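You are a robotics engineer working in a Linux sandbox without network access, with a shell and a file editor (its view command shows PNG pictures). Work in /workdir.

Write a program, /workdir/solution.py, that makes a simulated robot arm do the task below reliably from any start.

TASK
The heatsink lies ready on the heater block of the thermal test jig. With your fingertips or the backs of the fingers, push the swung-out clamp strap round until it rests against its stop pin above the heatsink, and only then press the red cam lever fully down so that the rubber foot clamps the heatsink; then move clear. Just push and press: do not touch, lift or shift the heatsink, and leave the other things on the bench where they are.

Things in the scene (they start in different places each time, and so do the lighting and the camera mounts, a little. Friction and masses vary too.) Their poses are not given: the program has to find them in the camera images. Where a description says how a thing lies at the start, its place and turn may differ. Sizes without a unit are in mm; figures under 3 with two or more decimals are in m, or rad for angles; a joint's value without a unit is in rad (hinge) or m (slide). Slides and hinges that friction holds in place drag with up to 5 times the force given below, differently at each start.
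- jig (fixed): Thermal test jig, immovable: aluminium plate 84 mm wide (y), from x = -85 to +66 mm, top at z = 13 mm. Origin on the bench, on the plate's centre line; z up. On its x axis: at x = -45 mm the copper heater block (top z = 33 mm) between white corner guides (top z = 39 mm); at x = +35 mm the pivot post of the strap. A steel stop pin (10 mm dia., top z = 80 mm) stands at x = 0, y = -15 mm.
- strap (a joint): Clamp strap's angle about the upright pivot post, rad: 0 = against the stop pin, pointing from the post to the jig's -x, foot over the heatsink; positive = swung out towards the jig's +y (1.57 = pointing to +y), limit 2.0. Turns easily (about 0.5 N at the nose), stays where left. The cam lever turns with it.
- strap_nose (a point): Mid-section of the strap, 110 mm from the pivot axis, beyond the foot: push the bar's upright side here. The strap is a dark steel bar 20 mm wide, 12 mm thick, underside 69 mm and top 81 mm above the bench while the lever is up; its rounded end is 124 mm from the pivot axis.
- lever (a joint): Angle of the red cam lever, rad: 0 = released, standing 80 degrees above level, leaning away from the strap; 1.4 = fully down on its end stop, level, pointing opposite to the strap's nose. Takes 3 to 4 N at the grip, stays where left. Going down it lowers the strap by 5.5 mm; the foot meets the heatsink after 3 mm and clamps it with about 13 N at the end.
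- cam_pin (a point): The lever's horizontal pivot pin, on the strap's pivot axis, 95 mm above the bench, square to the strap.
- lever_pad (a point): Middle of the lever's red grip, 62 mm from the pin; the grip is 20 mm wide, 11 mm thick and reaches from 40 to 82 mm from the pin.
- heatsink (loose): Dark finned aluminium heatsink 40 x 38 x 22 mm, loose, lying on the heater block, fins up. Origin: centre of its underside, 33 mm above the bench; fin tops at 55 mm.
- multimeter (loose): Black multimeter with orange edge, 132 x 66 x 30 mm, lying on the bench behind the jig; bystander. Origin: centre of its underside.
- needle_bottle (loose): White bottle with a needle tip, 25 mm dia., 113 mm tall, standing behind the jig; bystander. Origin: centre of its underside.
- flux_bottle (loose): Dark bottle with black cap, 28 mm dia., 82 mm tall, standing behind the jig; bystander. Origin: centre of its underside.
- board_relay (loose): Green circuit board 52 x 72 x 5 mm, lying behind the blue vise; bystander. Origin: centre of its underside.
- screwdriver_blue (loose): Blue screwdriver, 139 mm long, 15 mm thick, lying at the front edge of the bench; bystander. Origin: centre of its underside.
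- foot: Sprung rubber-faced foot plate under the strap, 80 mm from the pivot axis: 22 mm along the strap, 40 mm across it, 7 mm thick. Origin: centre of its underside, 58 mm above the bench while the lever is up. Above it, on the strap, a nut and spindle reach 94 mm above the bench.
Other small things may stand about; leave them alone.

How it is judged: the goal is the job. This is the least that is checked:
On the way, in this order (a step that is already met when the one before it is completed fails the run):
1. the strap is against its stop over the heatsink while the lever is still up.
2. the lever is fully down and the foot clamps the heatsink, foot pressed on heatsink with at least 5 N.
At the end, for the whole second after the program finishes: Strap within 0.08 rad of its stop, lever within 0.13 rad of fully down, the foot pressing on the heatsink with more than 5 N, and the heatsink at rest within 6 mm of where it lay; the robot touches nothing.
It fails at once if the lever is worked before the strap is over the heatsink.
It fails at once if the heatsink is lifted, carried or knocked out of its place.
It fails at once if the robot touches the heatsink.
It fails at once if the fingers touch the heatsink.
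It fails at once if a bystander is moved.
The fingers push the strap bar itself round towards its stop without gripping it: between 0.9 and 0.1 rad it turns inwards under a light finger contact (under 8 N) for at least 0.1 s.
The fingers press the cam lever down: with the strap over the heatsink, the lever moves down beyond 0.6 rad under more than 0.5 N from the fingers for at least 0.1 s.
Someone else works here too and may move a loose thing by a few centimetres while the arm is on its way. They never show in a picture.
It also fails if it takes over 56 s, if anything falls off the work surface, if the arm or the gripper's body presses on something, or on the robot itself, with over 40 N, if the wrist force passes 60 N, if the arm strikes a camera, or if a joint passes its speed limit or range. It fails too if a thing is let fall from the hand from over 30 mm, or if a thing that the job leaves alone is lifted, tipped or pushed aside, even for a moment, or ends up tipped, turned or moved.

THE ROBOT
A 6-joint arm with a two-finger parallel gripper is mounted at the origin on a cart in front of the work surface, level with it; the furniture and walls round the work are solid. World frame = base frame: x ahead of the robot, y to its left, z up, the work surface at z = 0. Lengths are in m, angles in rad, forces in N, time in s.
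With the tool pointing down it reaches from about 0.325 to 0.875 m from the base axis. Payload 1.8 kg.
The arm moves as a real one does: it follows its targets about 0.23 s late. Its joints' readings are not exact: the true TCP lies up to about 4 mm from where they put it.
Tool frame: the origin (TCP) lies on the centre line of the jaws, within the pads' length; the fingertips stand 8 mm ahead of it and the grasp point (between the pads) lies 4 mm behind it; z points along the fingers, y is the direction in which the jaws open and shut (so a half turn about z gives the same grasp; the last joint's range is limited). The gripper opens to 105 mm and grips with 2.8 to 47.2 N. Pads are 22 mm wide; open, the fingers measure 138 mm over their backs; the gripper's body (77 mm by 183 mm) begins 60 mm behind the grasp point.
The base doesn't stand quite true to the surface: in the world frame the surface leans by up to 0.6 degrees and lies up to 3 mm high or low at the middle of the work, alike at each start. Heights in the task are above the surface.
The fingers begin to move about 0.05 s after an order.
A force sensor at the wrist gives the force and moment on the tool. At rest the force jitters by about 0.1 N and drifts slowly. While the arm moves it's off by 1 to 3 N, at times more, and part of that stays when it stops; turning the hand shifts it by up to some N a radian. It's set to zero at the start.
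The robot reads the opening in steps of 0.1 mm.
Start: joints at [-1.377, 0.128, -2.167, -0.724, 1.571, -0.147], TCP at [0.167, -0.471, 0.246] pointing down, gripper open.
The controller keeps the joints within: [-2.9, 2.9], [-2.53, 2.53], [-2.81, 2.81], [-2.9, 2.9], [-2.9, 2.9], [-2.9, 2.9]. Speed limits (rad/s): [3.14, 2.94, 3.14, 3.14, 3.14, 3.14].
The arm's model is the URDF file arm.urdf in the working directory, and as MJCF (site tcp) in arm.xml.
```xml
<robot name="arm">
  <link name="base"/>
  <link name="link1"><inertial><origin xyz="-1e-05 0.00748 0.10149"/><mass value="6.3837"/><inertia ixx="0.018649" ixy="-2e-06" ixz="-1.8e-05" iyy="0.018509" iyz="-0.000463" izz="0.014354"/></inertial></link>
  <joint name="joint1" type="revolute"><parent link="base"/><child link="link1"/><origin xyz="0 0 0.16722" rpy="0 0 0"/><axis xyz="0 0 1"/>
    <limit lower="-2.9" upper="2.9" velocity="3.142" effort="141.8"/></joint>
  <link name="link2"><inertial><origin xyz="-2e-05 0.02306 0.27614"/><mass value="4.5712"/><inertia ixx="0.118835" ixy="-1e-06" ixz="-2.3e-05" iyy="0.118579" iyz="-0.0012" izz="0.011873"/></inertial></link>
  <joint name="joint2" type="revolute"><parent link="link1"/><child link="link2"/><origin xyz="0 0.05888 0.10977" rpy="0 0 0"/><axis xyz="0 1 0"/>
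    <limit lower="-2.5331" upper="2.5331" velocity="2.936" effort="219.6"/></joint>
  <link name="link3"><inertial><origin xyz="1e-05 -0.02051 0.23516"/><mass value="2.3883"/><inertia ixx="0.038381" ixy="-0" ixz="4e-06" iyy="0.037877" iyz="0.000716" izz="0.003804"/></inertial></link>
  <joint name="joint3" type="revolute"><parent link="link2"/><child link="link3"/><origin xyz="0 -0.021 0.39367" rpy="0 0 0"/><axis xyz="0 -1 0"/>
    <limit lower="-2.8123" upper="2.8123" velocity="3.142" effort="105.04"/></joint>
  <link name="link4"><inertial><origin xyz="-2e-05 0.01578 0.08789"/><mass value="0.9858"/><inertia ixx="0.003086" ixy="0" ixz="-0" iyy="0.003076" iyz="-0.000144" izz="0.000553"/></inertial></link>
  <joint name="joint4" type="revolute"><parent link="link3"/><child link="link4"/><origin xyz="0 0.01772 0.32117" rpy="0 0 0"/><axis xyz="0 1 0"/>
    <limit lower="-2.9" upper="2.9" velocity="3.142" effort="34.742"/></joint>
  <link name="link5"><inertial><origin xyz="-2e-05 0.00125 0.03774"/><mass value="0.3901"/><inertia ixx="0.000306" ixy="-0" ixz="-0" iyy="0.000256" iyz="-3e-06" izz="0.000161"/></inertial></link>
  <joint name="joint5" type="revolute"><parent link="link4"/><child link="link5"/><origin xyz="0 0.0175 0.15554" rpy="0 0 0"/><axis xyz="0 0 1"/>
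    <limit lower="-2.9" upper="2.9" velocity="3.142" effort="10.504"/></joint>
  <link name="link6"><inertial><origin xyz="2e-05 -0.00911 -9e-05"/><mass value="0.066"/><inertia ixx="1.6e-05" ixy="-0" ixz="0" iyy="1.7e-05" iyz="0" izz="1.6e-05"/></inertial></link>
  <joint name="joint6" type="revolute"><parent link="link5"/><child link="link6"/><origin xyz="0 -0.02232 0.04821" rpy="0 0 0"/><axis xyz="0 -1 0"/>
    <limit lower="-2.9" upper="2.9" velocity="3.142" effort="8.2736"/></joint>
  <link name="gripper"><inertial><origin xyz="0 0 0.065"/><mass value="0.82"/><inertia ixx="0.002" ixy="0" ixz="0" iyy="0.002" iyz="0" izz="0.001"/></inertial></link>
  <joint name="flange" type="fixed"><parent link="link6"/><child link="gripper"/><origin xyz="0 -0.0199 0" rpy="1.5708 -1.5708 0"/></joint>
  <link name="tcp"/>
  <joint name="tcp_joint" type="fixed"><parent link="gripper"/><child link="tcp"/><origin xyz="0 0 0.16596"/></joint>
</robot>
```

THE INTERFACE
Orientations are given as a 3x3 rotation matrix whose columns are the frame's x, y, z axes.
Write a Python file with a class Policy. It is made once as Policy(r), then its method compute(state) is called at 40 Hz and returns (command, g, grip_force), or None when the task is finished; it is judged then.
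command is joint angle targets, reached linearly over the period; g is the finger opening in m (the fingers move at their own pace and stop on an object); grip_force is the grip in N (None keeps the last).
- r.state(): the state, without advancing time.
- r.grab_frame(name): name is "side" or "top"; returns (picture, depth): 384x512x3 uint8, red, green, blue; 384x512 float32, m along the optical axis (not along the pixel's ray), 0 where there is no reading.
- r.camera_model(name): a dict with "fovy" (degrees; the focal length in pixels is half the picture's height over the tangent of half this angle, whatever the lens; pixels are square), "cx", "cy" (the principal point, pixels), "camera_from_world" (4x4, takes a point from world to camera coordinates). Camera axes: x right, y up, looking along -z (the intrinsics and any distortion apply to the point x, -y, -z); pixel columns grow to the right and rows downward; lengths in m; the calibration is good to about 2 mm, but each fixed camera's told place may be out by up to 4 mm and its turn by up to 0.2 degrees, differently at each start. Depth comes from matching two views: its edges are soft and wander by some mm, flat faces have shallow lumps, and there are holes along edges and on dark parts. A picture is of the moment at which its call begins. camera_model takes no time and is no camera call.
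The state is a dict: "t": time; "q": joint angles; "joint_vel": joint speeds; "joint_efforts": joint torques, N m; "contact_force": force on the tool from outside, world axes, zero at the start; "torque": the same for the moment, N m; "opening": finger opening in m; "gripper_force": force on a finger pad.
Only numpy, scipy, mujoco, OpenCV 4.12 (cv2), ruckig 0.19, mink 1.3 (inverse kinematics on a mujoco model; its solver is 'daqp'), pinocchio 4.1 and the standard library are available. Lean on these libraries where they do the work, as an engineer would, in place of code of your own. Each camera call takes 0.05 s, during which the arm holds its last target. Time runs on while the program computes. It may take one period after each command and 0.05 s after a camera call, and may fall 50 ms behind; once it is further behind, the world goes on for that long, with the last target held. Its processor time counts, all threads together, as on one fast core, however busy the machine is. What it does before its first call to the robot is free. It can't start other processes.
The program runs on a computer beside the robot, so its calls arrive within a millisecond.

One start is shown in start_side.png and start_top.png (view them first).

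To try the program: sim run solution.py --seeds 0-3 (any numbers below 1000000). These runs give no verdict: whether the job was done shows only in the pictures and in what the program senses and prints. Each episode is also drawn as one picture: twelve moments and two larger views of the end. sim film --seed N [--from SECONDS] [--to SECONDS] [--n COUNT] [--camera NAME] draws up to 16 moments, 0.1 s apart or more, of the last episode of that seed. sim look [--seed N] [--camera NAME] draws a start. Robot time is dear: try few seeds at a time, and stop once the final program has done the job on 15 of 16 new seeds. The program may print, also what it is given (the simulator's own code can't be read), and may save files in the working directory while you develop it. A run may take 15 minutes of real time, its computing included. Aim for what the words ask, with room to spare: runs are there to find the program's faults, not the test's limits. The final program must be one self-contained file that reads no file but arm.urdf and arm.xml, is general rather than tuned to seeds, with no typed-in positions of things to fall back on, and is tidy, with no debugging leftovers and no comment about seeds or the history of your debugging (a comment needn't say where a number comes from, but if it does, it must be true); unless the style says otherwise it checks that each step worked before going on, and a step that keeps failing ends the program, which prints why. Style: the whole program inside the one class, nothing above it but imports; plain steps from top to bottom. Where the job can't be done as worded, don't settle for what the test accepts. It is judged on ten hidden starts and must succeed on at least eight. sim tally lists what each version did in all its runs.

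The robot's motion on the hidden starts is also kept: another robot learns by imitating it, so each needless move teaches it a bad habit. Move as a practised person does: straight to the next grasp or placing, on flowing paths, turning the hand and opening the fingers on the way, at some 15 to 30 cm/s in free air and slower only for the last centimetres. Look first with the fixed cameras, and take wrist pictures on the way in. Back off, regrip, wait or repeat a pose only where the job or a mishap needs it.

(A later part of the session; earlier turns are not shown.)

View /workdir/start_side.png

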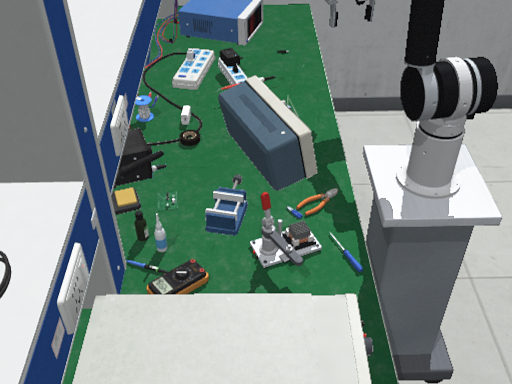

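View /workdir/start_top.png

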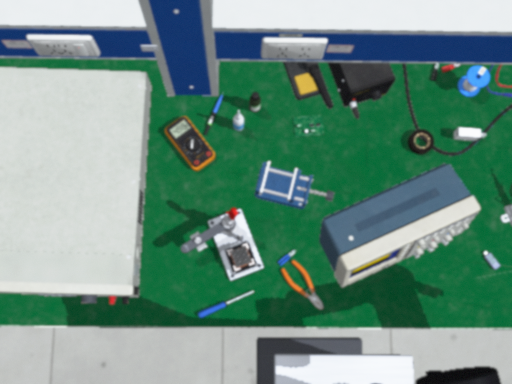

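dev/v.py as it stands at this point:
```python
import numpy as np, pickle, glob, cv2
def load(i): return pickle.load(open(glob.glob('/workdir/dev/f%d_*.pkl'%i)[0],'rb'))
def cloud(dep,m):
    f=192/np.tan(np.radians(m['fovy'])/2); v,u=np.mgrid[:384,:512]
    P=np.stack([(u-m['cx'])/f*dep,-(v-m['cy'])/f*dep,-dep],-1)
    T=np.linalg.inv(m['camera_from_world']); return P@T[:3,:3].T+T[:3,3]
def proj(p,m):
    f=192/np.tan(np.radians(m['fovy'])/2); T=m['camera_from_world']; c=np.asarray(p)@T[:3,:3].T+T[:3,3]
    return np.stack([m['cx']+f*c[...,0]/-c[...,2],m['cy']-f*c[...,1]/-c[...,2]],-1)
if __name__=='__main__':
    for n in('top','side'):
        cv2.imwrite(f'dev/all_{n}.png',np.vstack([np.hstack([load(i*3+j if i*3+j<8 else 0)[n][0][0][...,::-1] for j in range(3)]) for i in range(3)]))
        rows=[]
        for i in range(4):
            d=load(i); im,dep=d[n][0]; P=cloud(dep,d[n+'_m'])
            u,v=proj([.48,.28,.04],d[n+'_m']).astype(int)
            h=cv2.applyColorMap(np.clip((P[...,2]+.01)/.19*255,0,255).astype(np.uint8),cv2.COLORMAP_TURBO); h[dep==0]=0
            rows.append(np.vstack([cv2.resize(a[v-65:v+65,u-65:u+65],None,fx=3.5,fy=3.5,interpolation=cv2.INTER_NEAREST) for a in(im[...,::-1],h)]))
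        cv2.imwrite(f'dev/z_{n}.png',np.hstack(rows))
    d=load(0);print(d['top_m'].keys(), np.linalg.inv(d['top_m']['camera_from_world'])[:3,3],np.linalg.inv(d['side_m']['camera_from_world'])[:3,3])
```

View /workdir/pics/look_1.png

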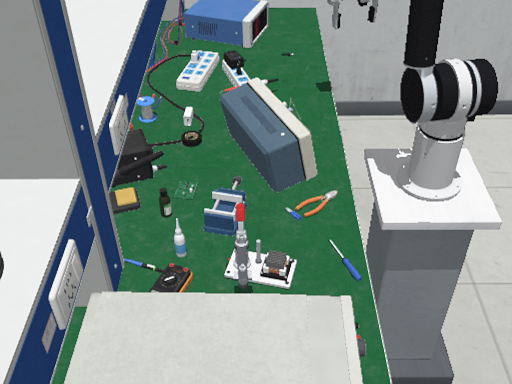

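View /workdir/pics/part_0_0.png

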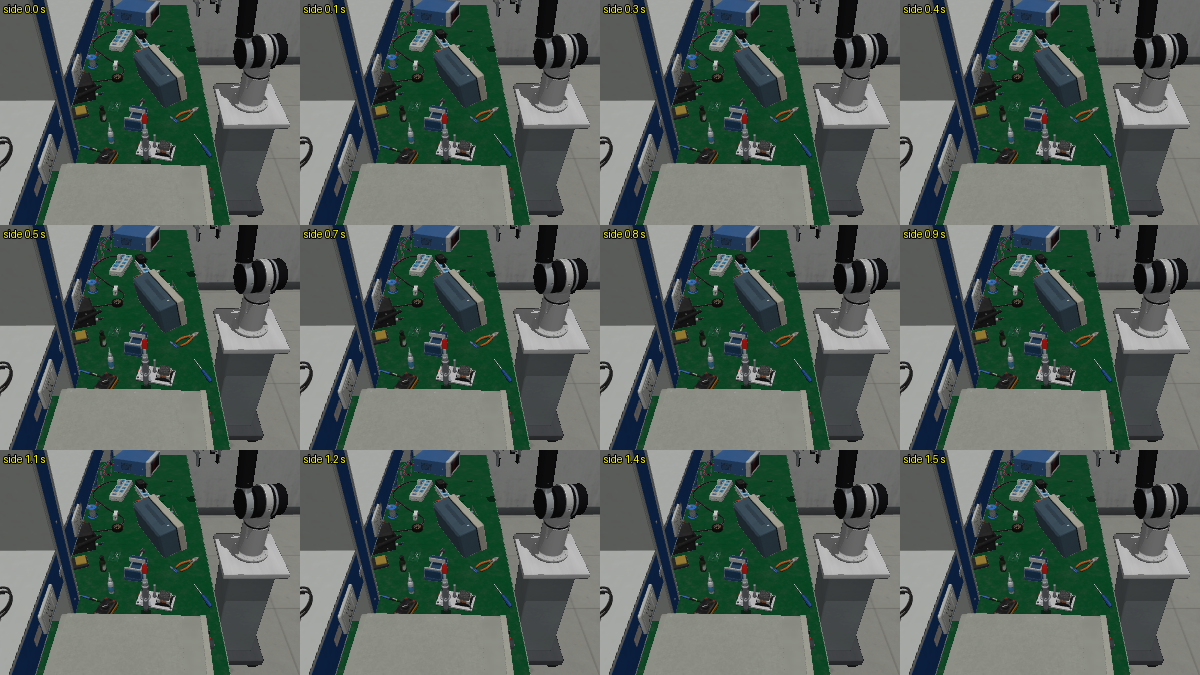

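```bash
cd /workdir; cat > dev/p.py <<'E'
from v import *
import time
from scipy.optimize import least_squares
from scipy.spatial.transform import Rotation as Rot
def box(x0,x1,w,z0,z1): return np.array([[x,y,z] for x in(x0,x1) for y in(-w/2,w/2) for z in(z0,z1)])*1e-3
def cyl(x,y,d,z0,z1): return np.array([[x+d/2*np.cos(a),y+d/2*np.sin(a),z] for a in np.arange(12)*np.pi/6 for z in(z0,z1)])*1e-3
FIX=[box(-120,31,84,0,13),box(-100,-60,38,13,55),box(-105,-55,48,13,39),cyl(0,0,30,13,83),cyl(-35,-15,10,13,80)]
STR=[np.vstack([box(-114,0,20,69,81),cyl(-114,0,20,69,81)]),box(-91,-69,40,58,65),cyl(-80,0,12,81,94),cyl(0,0,24,81,103)]
LEV=[box(0,40,12,-4,4),np.vstack([box(40,76,20,-5.5,5.5),box(40,82,10,-4,4)])]
def Rz(a): c,s=np.cos(a),np.sin(a); return np.array([[c,-s,0],[s,c,0],[0,0,1]])
def parts(p):
    x,y,z,yaw,st,lv=p; o=np.array([x,y,z]); R=Rz(yaw); S=Rz(yaw-st); L=S@Rot.from_euler('y',lv-1.4).as_matrix()
    dz=np.array([0,0,.0055*lv/1.4])
    return [q@R.T+o for q in FIX]+[q@S.T+o-dz for q in STR]+[q@L.T+o+[0,0,.095] for q in LEV]
def feats(im):
    r,g,b=np.moveaxis(im.astype(np.float32),-1,0)
    green=np.clip((np.maximum(g,b)-r)/(np.maximum(g,b)+5)*2.2-.25,0,1)
    red=np.clip((r-np.maximum(g,b))/(r+10)*2-.3,0,1)
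    return np.dstack([1-green,red])
def render(p,m,c0,N):
    im=np.zeros((2,N*3,N*3),np.uint8)
    for q in parts(p):
        h=cv2.convexHull(np.round(((proj(q,m)-c0)*3+1)*16).astype(np.int32)); cv2.fillConvexPoly(im[0],h,255,8,4)
    cv2.fillConvexPoly(im[1],h,255,8,4)
    return np.dstack([cv2.resize(a,(N,N),interpolation=cv2.INTER_AREA) for a in im]).astype(np.float32)/255
def fit(p,free,im,m,N=140):
    p=np.array(p,float); c0=proj(p[:3]+[0,0,.06],m).astype(int)-N//2
    F=feats(im[c0[1]:c0[1]+N,c0[0]:c0[0]+N]); step=np.array([.001,.001,.001,.012,.012,.015])[free]
    for sg in (3,1):
        def res(u):
            q=p.copy();q[free]+=u*step
            return cv2.GaussianBlur(render(q,m,c0,N)-F,(0,0),sg)[::2,::2].ravel()
        def jac(u): return np.array([(res(u+e)-res(u-e))/2 for e in np.eye(len(u))]).T
        s=least_squares(res,np.zeros(len(free)),jac,max_nfev=6,xtol=.02,ftol=1e-4,method='lm'); p[free]+=s.x*step
    return p,F,render(p,m,c0,N),im[c0[1]:c0[1]+N,c0[0]:c0[0]+N]
if __name__=='__main__':
  out=[]
  for i in range(8):
    d=load(i); im,dep=d['top'][0]; m=d['top_m']; P=cloud(dep,m); F=feats(im)
    k=(F[...,1]>.5)&(dep>0)&(P[...,2]>.11)&(P[...,2]<.19); g=np.median(P[k],0)
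    a=np.arange(0,2*np.pi,.04); U=np.c_[np.cos(a),np.sin(a),0*a]
    def sc(rs,h):
        uv=proj(g*[1,1,0]+U[:,None]*np.array(rs)[None,:,None]+[0,0,h],m).round().astype(int)
        return np.minimum(abs(P[uv[...,1],uv[...,0],2]-h),.03).mean(1)
    from scipy.ndimage import uniform_filter1d as uf
    s=a[uf(sc(np.linspace(.05,.12,15),.081),5,mode='wrap').argmin()]
    c=uf(sc(np.linspace(.07,.1,8),.055),9,mode='wrap'); rel=(a-s)%(2*np.pi); j=np.where((rel>.5)&(rel<2.2),c,1).argmin()
    p0=[g[0]+.012*np.cos(s),g[1]+.012*np.sin(s),0,(a[j])%(2*np.pi)-np.pi,rel[j],0]
    print(i,k.sum(),np.round(p0,3)); row=[]
    for n in('top','side'):
        im,dep=d[n][0]; m=d[n+'_m']; P=cloud(dep,m); rr=np.hypot(P[...,0]-g[0],P[...,1]-g[1])
        z=np.median(P[(rr<.2)&(dep>0)&(feats(im)[...,0]<.1)&(abs(P[...,2])<.02),2]); p0[2]=z
        t=time.process_time();p,F,R,c=fit(p0,[0,1,3,4],im,m); print('   ',n,np.round(p*[1e3,1e3,1e3,1,1,1],3),round(time.process_time()-t,2)); p0=p.copy()
        row.append(np.dstack([F[...,0],R[...,0]*.9,(F[...,1]+R[...,1])/2])*255)
    out.append(np.vstack(row))
  np.set_printoptions(suppress=True)
  cv2.imwrite('dev/o.png',cv2.resize(np.vstack([np.hstack(out[:4]),np.hstack(out[4:])]).astype(np.uint8),None,fx=2.6,fy=2.6))
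E
sed -i 's/^import time/import time; np.set_printoptions(suppress=True)/' dev/p.py; python dev/p.py
```

View /workdir/dev/o.png

```text
0 43 [ 0.502  0.305  0.    -0.462  1.04   0.   ]
    top [502.565 309.711  -0.651  -0.284   1.249   0.   ] 0.05
    side [498.399 312.999  -3.76   -0.28    1.24    0.   ] 0.04
1 44 [0.487 0.313 0.    0.218 1.12  0.   ]
    top [487.29  314.642   1.054   0.339   1.228   0.   ] 0.04
    side [490.302 314.383   6.281   0.345   1.223   0.   ] 0.05
2 73 [0.494 0.331 0.    0.538 0.96  0.   ]
    top [487.883 331.99    4.553   0.635   1.07    0.   ] 0.04
    side [489.436 334.776   1.581   0.627   1.042   0.   ] 0.03
3 44 [ 0.466  0.247  0.    -0.022  1.56   0.   ]
    top [465.383 246.917   0.195   0.055   1.632   0.   ] 0.04
    side [467.754 249.116  -7.166   0.065   1.635   0.   ] 0.04
4 34 [0.508 0.338 0.    0.858 1.44  0.   ]
    top [506.732 335.362  -1.369   0.963   1.562   0.   ] 0.05
    side [511.268 333.51   -4.854   0.979   1.578   0.   ] 0.04
5 32 [ 0.487  0.311  0.    -0.222  0.96   0.   ]
    top [485.435 309.445   7.075  -0.138   1.063   0.   ] 0.04
    side [487.889 307.115  -3.164  -0.126   1.059   0.   ] 0.05
6 74 [0.49  0.304 0.    0.378 0.96  0.   ]
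    top [485.155 306.035   3.547   0.539   1.177   0.   ] 0.05
    side [486.025 310.059  -1.561   0.535   1.152   0.   ] 0.05
7 70 [0.497 0.283 0.    0.258 1.04  0.   ]
    top [493.428 285.453  -0.922   0.338   1.11    0.   ] 0.04
    side [493.27  283.656  -1.7     0.325   1.073   0.   ] 0.05
```

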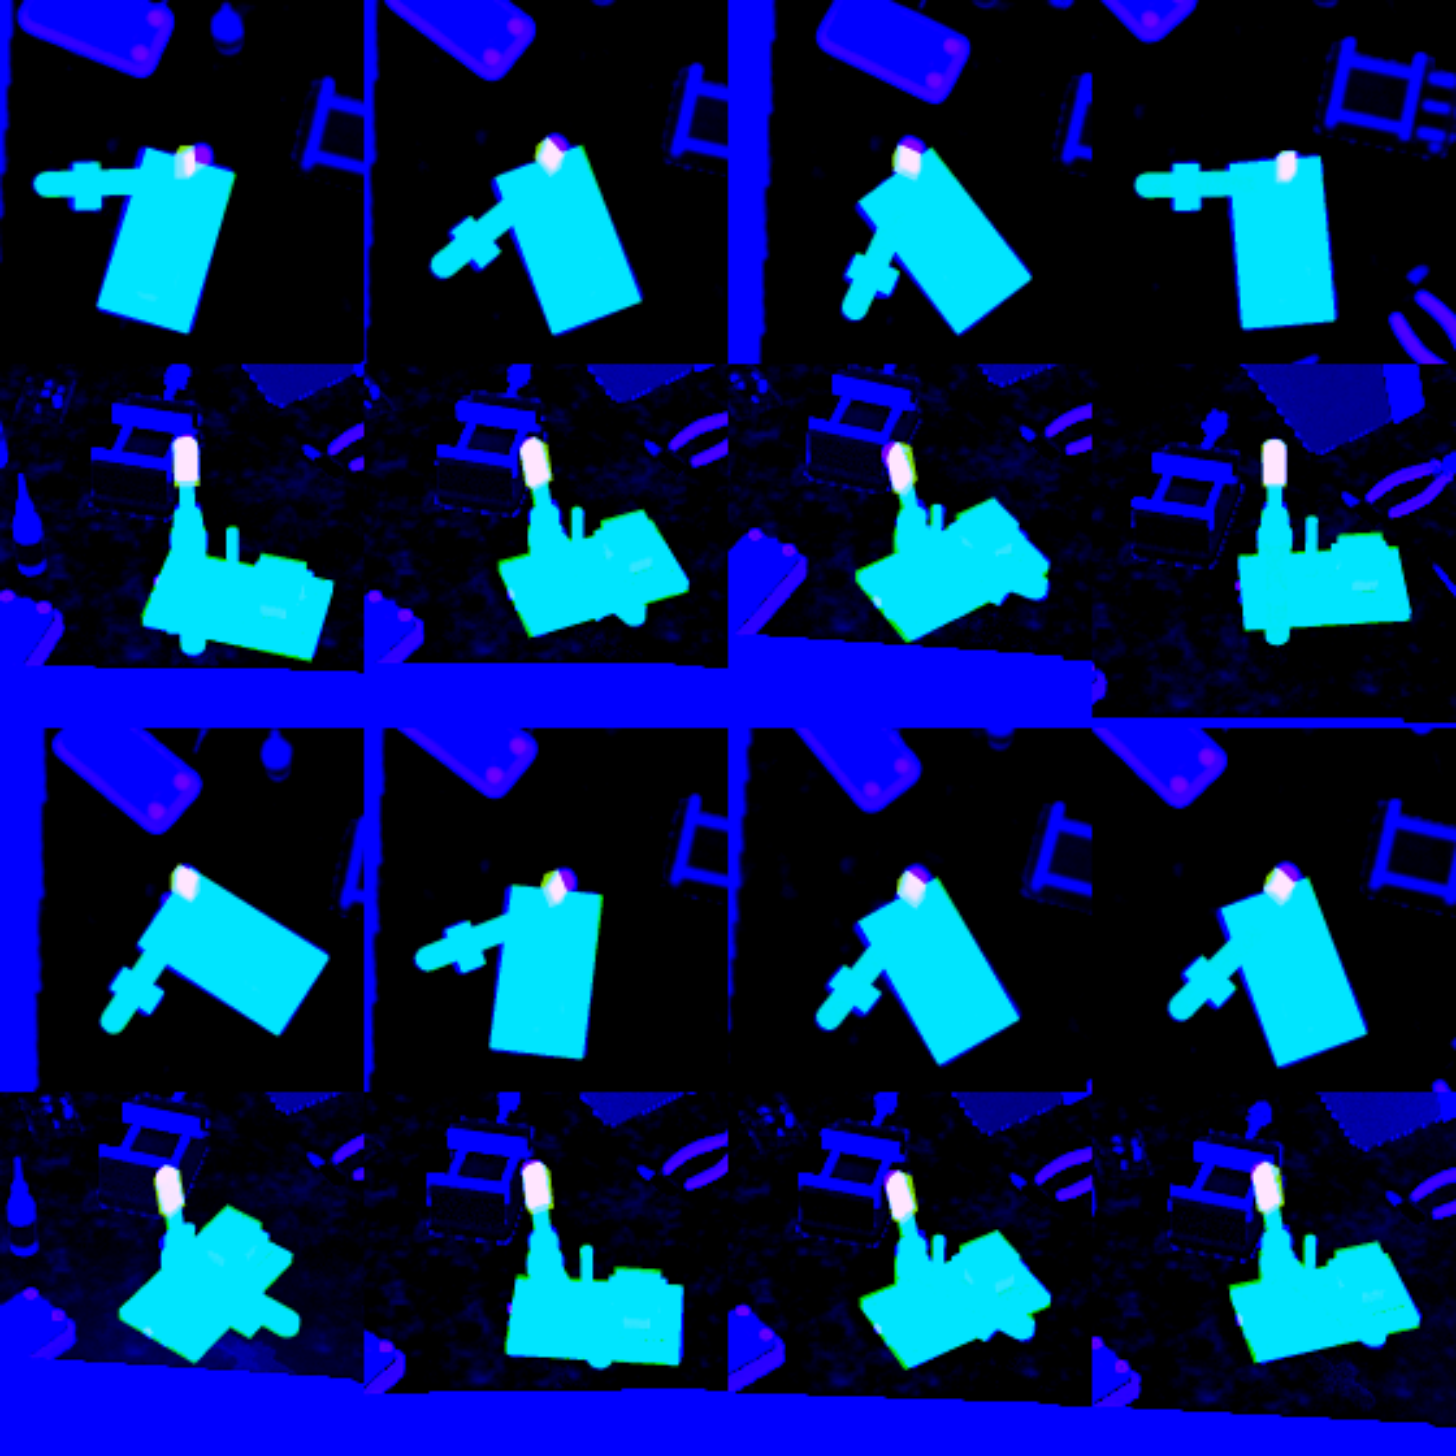

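```bash
cd /workdir; cat > solution.py <<'E'
import cv2
import mink
import mujoco
import numpy as np
from scipy.interpolate import BSpline
from scipy.ndimage import uniform_filter1d
from scipy.optimize import least_squares
from scipy.spatial.transform import Rotation


class Policy:
    """Swings the clamp strap to its stop pin, then presses the cam lever down, with shut fingers.

    A jig state is [x, y of the pivot post, bench height, yaw, strap angle, lever angle].
    A hand pose is [x, y, z of the fingertips, yaw]; the hand always points down.
    """

    X, Y, Z, YAW, STRAP, LEVER = range(6)
    DT = 0.025
    TRIES = 3

    TIP = 0.008                 # fingertips ahead of the TCP
    HALF_PAD = 0.011
    HALF_BACKS = 0.0165         # half the size over the backs of the shut fingers
    PUSH_RADIUS = 0.110
    PUSH_HEIGHT = 0.067         # below the strap's underside, above the heatsink's fins
    PRESS_RADIUS = 0.066
    PIN_HEIGHT = 0.095
    LEVER_DOWN = 1.4
    TRAVEL_HEIGHT = 0.25

    FAST, NEAR, WORK, CREEP = 0.30, 0.15, 0.08, 0.010
    ACCELERATION = 0.6
    TURN_RATE = 1.2
    FORCE_LIMIT = 38.0

    class Failed(Exception):
        """A step cannot be done; the message says why."""

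    def __init__(self, r):
        self.r = r
        model = mujoco.MjModel.from_xml_path("arm.xml")
        self.arm = mink.Configuration(model)
        self.limits = [mink.ConfigurationLimit(model)]
        self.task = mink.FrameTask("tcp", "site", position_cost=1.0, orientation_cost=0.5)
        self.shapes = self.jig_shapes()
        self.cameras = {name: r.camera_model(name) for name in ("top", "side")}
        self.state = r.state()
        self.q = np.array(self.state["q"])
        self.pose = self.pose_of(self.q)
        self.steps = self.job()

    def compute(self, state):
        self.state = state
        try:
            return next(self.steps, None)
        except self.Failed as why:
            print(f"Stopped: {why}")
            return None

    # ---- The job ----

    def job(self):
        jig, seen = self.find_jig()
        print(np.round(jig, 4), np.round(seen, 4))

        # Push the strap round until the stop pin is felt.
        route = self.route_to_strap(jig)
        felt = yield from self.push_strap(jig, route)
        print("strap felt", felt, self.state["t"])
        if felt is None:
            raise self.Failed("no stop")
        yield from self.go_to_lever(jig)
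        seen = self.look_again(seen, [self.STRAP], 0, seen[self.LEVER])
        print("seen", seen, self.state["t"])
        if abs(seen[self.STRAP]) > 0.06:
            raise self.Failed("strap")
        felt = yield from self.press_lever(jig)
        print("lever felt", felt, self.state["t"])
        yield from self.follow([(self.curve(self.pose, self.pose + [0, 0, 0.11, 0]), self.NEAR)])
        yield from self.settle()
        seen = self.look_again(seen, [self.STRAP, self.LEVER], 0, 1.4)
        print("seen", seen, self.state["t"])

    def route_to_strap(self, jig):
        """Control points of an arc round the robot's base, ending above the strap's outer side."""
        above = self.strap_pose(jig, jig[self.STRAP] + 0.17)
        above[2] = self.TRAVEL_HEIGHT
        middle = (self.pose + above) / 2
        middle[:2] *= np.hypot(*self.pose[:2]) / np.hypot(*middle[:2])
        return [self.pose, middle, above]

    def push_strap(self, jig, route):
        start = jig[self.STRAP]
        beside = self.strap_pose(jig, start + 0.17)
        arc = lambda a, b: np.array([self.strap_pose(jig, s) for s in np.linspace(a, b, 60)])
        path = [
            (self.curve(*route, beside + [0, 0, 0.07, 0], beside + [0, 0, 0.04, 0]), self.FAST),
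            (self.curve(beside + [0, 0, 0.04, 0], beside, self.strap_pose(jig, start + 0.07)), self.WORK),
            (arc(start + 0.07, 0.07), self.WORK),
            (arc(0.07, -0.14), self.CREEP),
        ]
        push = self.turn(jig[self.YAW]) @ [0, -1, 0]
        return (yield from self.follow(path, feel=(push, 3.0)))

    def go_to_lever(self, jig):
        away = self.pose + np.r_[self.turn(jig[self.YAW]) @ [0, 0.008, 0.004], 0]
        ready = self.lever_pose(jig, jig[self.LEVER] - 0.25)
        ready[2] = self.lever_pose(jig, jig[self.LEVER])[2]
        path = self.curve(self.pose, away, [*away[:2], ready[2] - 0.02, away[3]],
                          ready - np.r_[self.turn(jig[self.YAW]) @ [0.03, 0, 0], 0], ready)
        yield from self.follow([(path, self.NEAR)])

    def press_lever(self, jig):
        start, end = jig[self.LEVER], self.LEVER_DOWN
        arc = lambda a, b: np.array([self.lever_pose(jig, s) for s in np.linspace(a, b, 60)])
        path = [
            (self.curve(self.pose, self.lever_pose(jig, start)), 0.05),
            (arc(start, end - 0.13), 0.06),
            (arc(end - 0.13, end + 0.2), self.CREEP),
        ]
        return (yield from self.follow(path, feel=(np.array([0, 0, -1.0]), 8.0)))

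    def strap_pose(self, jig, angle):
        """The back of a finger flat on the outer side of the strap's nose."""
        yaw = jig[self.YAW] - angle
        tip = [-self.PUSH_RADIUS, 0.010 + self.HALF_BACKS, self.PUSH_HEIGHT]
        return np.r_[jig[:3] + self.turn(yaw) @ tip, yaw]

    def lever_pose(self, jig, angle):
        """The leading edge of the fingertips on the upper face of the lever's grip."""
        tip = self.tilt(angle) @ [self.PRESS_RADIUS, 0, 0.0055] + [-self.HALF_PAD, 0, self.PIN_HEIGHT]
        return np.r_[jig[:3] + self.turn(jig[self.YAW]) @ tip, jig[self.YAW]]

    # ---- Moving ----

    def follow(self, path, feel=None):
        poses, stretch = self.timed(path)
        slow = []
        for pose, part in zip(poses, stretch):
            force = self.state["contact_force"]
            if np.linalg.norm(force) > self.FORCE_LIMIT:
                raise self.Failed("force")
            if feel and part == len(path) - 1:
                slow.append(-force @ feel[0])
                if slow[-1] > np.median(slow[-20:]) + feel[1]:
                    self.pose = self.pose_of(self.state["q"])
                    return self.pose
            yield self.command(pose)

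    def settle(self):
        for _ in range(10):
            yield self.command(self.pose)

    def timed(self, path):
        """Samples (poses, speed) stretches once a period, slowing smoothly for bends and ends."""
        poses = np.vstack([path[0][0][:1]] + [p[1:] for p, _ in path])
        stretch = np.concatenate([np.full(len(p) - 1, i) for i, (p, _) in enumerate(path)])
        step = np.diff(poses, axis=0)
        ds = np.linalg.norm(step[:, :3], axis=1) + 1e-9
        s = np.r_[0, np.cumsum(ds)]
        top = np.minimum(np.array([v for _, v in path])[stretch], self.TURN_RATE * ds / (abs(step[:, 3]) + 1e-9))
        bend = np.linalg.norm(np.diff(step[:, :3] / ds[:, None], axis=0), axis=1) / ds[1:]
        v2 = np.r_[0, np.minimum(np.minimum(top[1:], top[:-1]) ** 2, self.ACCELERATION / (bend + 1e-9)), 0]
        gain = 2 * self.ACCELERATION * s
        v2 = np.minimum.accumulate(v2 - gain) + gain
        v2 = np.minimum.accumulate((v2 + gain)[::-1])[::-1] - gain
        v = np.sqrt(np.maximum(v2, 0))
        t = np.r_[0, np.cumsum(2 * ds / (v[1:] + v[:-1]))]
        ticks = np.arange(self.DT, t[-1] + self.DT, self.DT)
        samples = np.column_stack([np.interp(ticks, t, column) for column in poses.T])
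        return samples, stretch[np.searchsorted(t[1:-1], ticks)]

    @staticmethod
    def curve(*points):
        """A smooth curve from the first pose to the last, rounding off the ones between."""
        degree = min(2, len(points) - 1)
        knots = np.r_[[0] * degree, np.linspace(0, 1, len(points) - degree + 1), [1] * degree]
        return BSpline(knots, np.array(points), degree)(np.linspace(0, 1, 50 * len(points)))

    def command(self, pose):
        rotation = mink.SO3.from_matrix(self.turn(pose[3]) @ np.diag([1.0, -1.0, -1.0]))
        self.task.set_target(mink.SE3.from_rotation_and_translation(rotation, pose[:3] + [0, 0, self.TIP]))
        self.arm.update(self.q)
        for _ in range(3):
            velocity = mink.solve_ik(self.arm, [self.task], self.DT, "daqp", 1e-8, limits=self.limits)
            self.arm.integrate_inplace(velocity, self.DT)
        self.q, self.pose = self.arm.q, pose
        return self.q, 0.0, 20.0

    def pose_of(self, q):
        self.arm.update(np.asarray(q))
        tcp = self.arm.get_transform_frame_to_world("tcp", "site").as_matrix()
        return np.r_[tcp[:3, 3] + self.TIP * tcp[:3, 2], np.arctan2(tcp[1, 0], tcp[0, 0])]

    @staticmethod
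    def turn(yaw):
        return Rotation.from_rotvec([0, 0, yaw]).as_matrix()

    def tilt(self, lever):
        return Rotation.from_rotvec([0, lever - self.LEVER_DOWN, 0]).as_matrix()

    # ---- Seeing ----

    def find_jig(self):
        """The jig's state from both cameras, and as the side camera alone sees it."""
        views = {name: self.look(name) for name in self.cameras}
        jig = self.rough_jig(*views["top"])
        fits = {}
        for name, (colours, points) in views.items():
            near = np.linalg.norm(points[..., :2] - jig[:2], axis=-1) < 0.2
            bench = near & (colours[..., 0] < 0.1) & (abs(points[..., 2]) < 0.02)
            jig[self.Z] = np.median(points[bench, 2])
            jig = self.fit(name, colours, jig, [self.X, self.Y, self.YAW, self.STRAP, self.LEVER])
            fits[name] = jig.copy()
        jig = (fits["top"] + fits["side"]) / 2
        jig[self.STRAP] = fits["top"][self.STRAP]
        return jig, fits["side"]

    def look_again(self, seen, free, strap, lever):
        colours, _ = self.look("side")
        return self.fit("side", colours, np.r_[seen[:4], strap, lever], free)

    def look(self, name):
        """Per pixel: how grey or red (unlike the green mat) and how red it is, and its world point."""
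        picture, depth = self.r.grab_frame(name)
        red = picture[..., 0].astype(np.float32)
        other = np.maximum(picture[..., 1], picture[..., 2]).astype(np.float32)
        colours = np.dstack([1.25 - 2.2 * (other - red) / (other + 5), 2 * (red - other) / (red + 10) - 0.3])
        camera = self.cameras[name]
        row, column = np.indices(depth.shape)
        focal = self.focal(camera)
        rays = np.dstack([(column - camera["cx"]) / focal, (camera["cy"] - row) / focal, -np.ones(depth.shape)])
        frame = np.asarray(camera["camera_from_world"])
        points = (rays * np.where(depth > 0, depth, np.nan)[..., None] - frame[:3, 3]) @ frame[:3, :3]
        return colours.clip(0, 1), points

    def rough_jig(self, colours, points):
        """Finds the raised red grip from above, then the strap and heatsink round it by their heights."""
        height = points[..., 2]
        grip = (colours[..., 1] > 0.5) & (height > 0.11) & (height < 0.19)
        centre = np.median(points[grip], axis=0) * [1, 1, 0]
        bearings = np.arange(0, 2 * np.pi, 0.04)
        spokes = np.c_[np.cos(bearings), np.sin(bearings), 0 * bearings]

        def misfit(radii, z, width):
            pixels = self.project("top", centre + spokes[:, None] * radii[:, None] + [0, 0, z]).round().astype(int)
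            found = height[pixels[..., 1].clip(0, 383), pixels[..., 0].clip(0, 511)]
            return uniform_filter1d(np.fmin(abs(found - z), 0.03).mean(axis=1), width, mode="wrap")

        nose = misfit(np.linspace(0.05, 0.12, 15), 0.081, 5).argmin()
        swing = (bearings - bearings[nose]) % (2 * np.pi)
        sink = np.where((swing > 0.4) & (swing < 2.2), misfit(np.linspace(0.07, 0.10, 8), 0.055, 9), 1).argmin()
        return np.r_[centre + 0.014 * spokes[nose], bearings[sink] - np.pi, swing[sink], 0.0]

    def fit(self, name, colours, jig, free):
        """Adjusts the free entries of a jig state until its drawn outline and grip match the picture."""
        size = 140
        corner = self.project(name, jig[:3] + [0, 0, 0.06]).astype(int) - size // 2
        window = cv2.warpAffine(colours, np.c_[np.eye(2), -corner], (size, size))
        unit = np.diag([0.001, 0.001, 0.001, 0.012, 0.012, 0.02])[free]
        for blur in (3, 1):
            def error(u):
                drawn = self.draw(name, jig + u @ unit, corner, size)
                return cv2.GaussianBlur(drawn - window, (0, 0), blur)[::2, ::2].ravel()

            def slope(u):
                return np.column_stack([(error(u + e) - error(u - e)) / 2 for e in np.eye(len(u))])

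            jig = jig + least_squares(error, np.zeros(len(free)), slope, method="lm",
                                      max_nfev=6, xtol=0.02, ftol=1e-4).x @ unit
        return jig

    def draw(self, name, jig, corner, size):
        """The two colour measures of look() as the jig alone would give them, in a square window."""
        fixed, strap, lever = self.shapes
        base, swung = self.turn(jig[self.YAW]), self.turn(jig[self.YAW] - jig[self.STRAP])
        raised = swung @ self.tilt(jig[self.LEVER])
        drop = 0.0055 * jig[self.LEVER] / self.LEVER_DOWN
        solids = ([p @ base.T for p in fixed] + [p @ swung.T - [0, 0, drop] for p in strap]
                  + [p @ raised.T + [0, 0, self.PIN_HEIGHT] for p in lever])
        fine, bits = 3, 4
        pixels = [(self.project(name, p + jig[:3]) - corner + 0.5) * fine - 0.5 for p in solids]
        hulls = [cv2.convexHull((p * 2 ** bits).round().astype(np.int32)) for p in pixels]
        layers = np.zeros((2, size * fine, size * fine), np.uint8)
        for hull in hulls:
            cv2.fillConvexPoly(layers[0], hull, 255, shift=bits)
        cv2.fillConvexPoly(layers[1], hulls[-1], 255, shift=bits)
        return np.dstack([cv2.resize(a, (size, size), interpolation=cv2.INTER_AREA) for a in layers]) / np.float32(255)

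    @staticmethod
    def jig_shapes():
        """Convex parts (sizes in mm): fixed and strap parts about the pivot, lever parts about its pin."""
        def box(x0, x1, width, z0, z1):
            return np.array([[x, y, z] for x in (x0, x1) for y in (-width / 2, width / 2) for z in (z0, z1)]) / 1000

        def post(x, y, diameter, z0, z1):
            ring = diameter / 2 * np.exp(1j * np.arange(12) * np.pi / 6)
            return np.array([[x + p.real, y + p.imag, z] for p in ring for z in (z0, z1)]) / 1000

        plate, guides, heatsink = box(-120, 31, 84, 0, 13), box(-105, -55, 48, 13, 39), box(-100, -60, 38, 33, 55)
        pivot, stop_pin = post(0, 0, 30, 13, 83), post(-35, -15, 10, 13, 80)
        bar = np.vstack([box(-114, 0, 20, 69, 81), post(-114, 0, 20, 69, 81)])
        foot, spindle, cam = box(-91, -69, 40, 58, 65), post(-80, 0, 12, 81, 94), post(0, 0, 24, 81, 103)
        shank, grip = box(0, 40, 12, -4, 4), np.vstack([box(40, 76, 20, -5.5, 5.5), box(40, 82, 10, -4, 4)])
        return [plate, guides, heatsink, pivot, stop_pin], [bar, foot, spindle, cam], [shank, grip]

    def project(self, name, points):
        camera = self.cameras[name]
        frame = np.asarray(camera["camera_from_world"])
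        local = points @ frame[:3, :3].T + frame[:3, 3]
        return [camera["cx"], camera["cy"]] + self.focal(camera) * local[..., :2] * [-1, 1] / local[..., 2:]

    @staticmethod
    def focal(camera):
        return 192 / np.tan(np.radians(camera["fovy"]) / 2)
E
cat > dev/off.py <<'E'
import sys; sys.path.insert(0,'/workdir')
from v import *
from solution import Policy
np.set_printoptions(suppress=True,precision=3,linewidth=150)
class R:
    def __init__(s,d): s.d=d
    def state(s): return s.d['state']
    def camera_model(s,n): return s.d[n+'_m']
    def grab_frame(s,n): return s.d[n][0]
for i in range(8):
    p=Policy(R(load(i))); jig,seen=p.find_jig(); print(jig,seen,p.pose)
    Q=[];P=[]
    for c in p.push_strap(jig,p.route_to_strap(jig)): Q.append(c[0]);P.append(p.pose)
    Q=np.array(Q);P=np.array(P);print('  T',len(Q)/40,'qmin',Q.min(0),'qmax',Q.max(0),'v',abs(np.diff(Q,axis=0)).max(0)*40)
    d=np.hypot(*(P[:,:2]-jig[:2]).T);print('  min z near lever',P[d<.06,2].min() if (d<.06).any() else None,'ymax',P[:,1].max())
E
python dev/off.py
```

```text
[ 0.501  0.313 -0.002 -0.256  1.262  0.264] [ 0.498  0.315 -0.004 -0.251  1.264  0.324] [ 0.167 -0.471  0.238 -1.23 ]
  T 9.1 qmin [-1.374 -0.115 -2.401 -1.309  1.571 -0.144] qmax [ 0.627  0.821 -1.62  -0.593  1.571  2.242] v [0.741 0.488 0.558 0.62  0.    0.875]
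  min z near lever 0.23493740519434664 ymax 0.42660998715474197
[0.488 0.316 0.004 0.365 1.251 0.123] [0.489 0.315 0.006 0.365 1.252 0.117] [ 0.167 -0.471  0.238 -1.23 ]
  T 9.05 qmin [-1.374 -0.126 -2.41  -1.425  1.571 -0.145] qmax [ 0.644  0.721 -1.834 -0.661  1.571  1.688] v [0.748 0.491 0.423 0.687 0.    0.845]
  min z near lever 0.2353990228479983 ymax 0.42461366635314707
[0.486 0.334 0.003 0.649 1.084 0.147] [0.487 0.334 0.001 0.646 1.087 0.14 ] [ 0.167 -0.471  0.238 -1.23 ]
  T 8.775 qmin [-1.374 -0.127 -2.41  -1.421  1.571 -0.33 ] qmax [ 0.669  0.677 -1.958 -0.689  1.571  1.274] v [0.748 0.545 0.348 0.748 0.    0.868]
  min z near lever 0.24023954562761587 ymax 0.4179491462474338
[ 0.467  0.248 -0.003  0.062  1.635  0.023] [ 0.468  0.249 -0.007  0.066  1.638  0.023] [ 0.167 -0.471  0.238 -1.23 ]
  T 9.4 qmin [-1.374 -0.083 -2.536 -1.569  1.571 -0.144] qmax [ 0.565  0.739 -1.845 -0.663  1.571  2.228] v [0.72  0.515 0.405 0.708 0.    0.884]
  min z near lever 0.2370954528047033 ymax 0.3613689327847613
[ 0.508  0.335 -0.003  0.978  1.573  0.02 ] [ 0.511  0.334 -0.005  0.985  1.586  0.02 ] [ 0.167 -0.471  0.238 -1.23 ]
  T 9.525 qmin [-1.374 -0.13  -2.413 -1.395  1.571 -0.748] qmax [ 0.648  0.733 -1.847 -0.666  1.571  1.413] v [0.751 0.508 0.412 0.699 0.    0.87 ]
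  min z near lever 0.23695598869746723 ymax 0.4298701181225076
[ 0.486  0.31   0.002 -0.116  1.083  0.169] [ 0.487  0.308 -0.003 -0.117  1.093  0.18 ] [ 0.167 -0.471  0.238 -1.23 ]
  T 8.825 qmin [-1.374 -0.122 -2.406 -1.36   1.571 -0.144] qmax [ 0.637  0.757 -1.753 -0.637  1.571  1.968] v [0.745 0.464 0.473 0.658 0.    0.786]
  min z near lever 0.23575159269150528 ymax 0.42290881593914126
[0.484 0.309 0.001 0.562 1.201 0.148] [ 0.484  0.31  -0.002  0.555  1.195  0.15 ] [ 0.167 -0.471  0.238 -1.23 ]
  T 8.925 qmin [-1.374 -0.119 -2.449 -1.47   1.571 -0.267] qmax [ 0.638  0.687 -1.947 -0.687  1.571  1.446] v [0.743 0.541 0.351 0.739 0.    0.87 ]
  min z near lever 0.2374327483710283 ymax 0.4068660529082737
[ 0.492  0.286 -0.001  0.353  1.127  0.144] [ 0.491  0.284 -0.002  0.348  1.125  0.14 ] [ 0.167 -0.471  0.238 -1.23 ]
  T 8.775 qmin [-1.374 -0.108 -2.452 -1.481  1.571 -0.145] qmax [ 0.597  0.699 -1.931 -0.684  1.571  1.536] v [0.736 0.542 0.356 0.736 0.    0.855]
  min z near lever 0.236136537365683 ymax 0.39034285868550084
```

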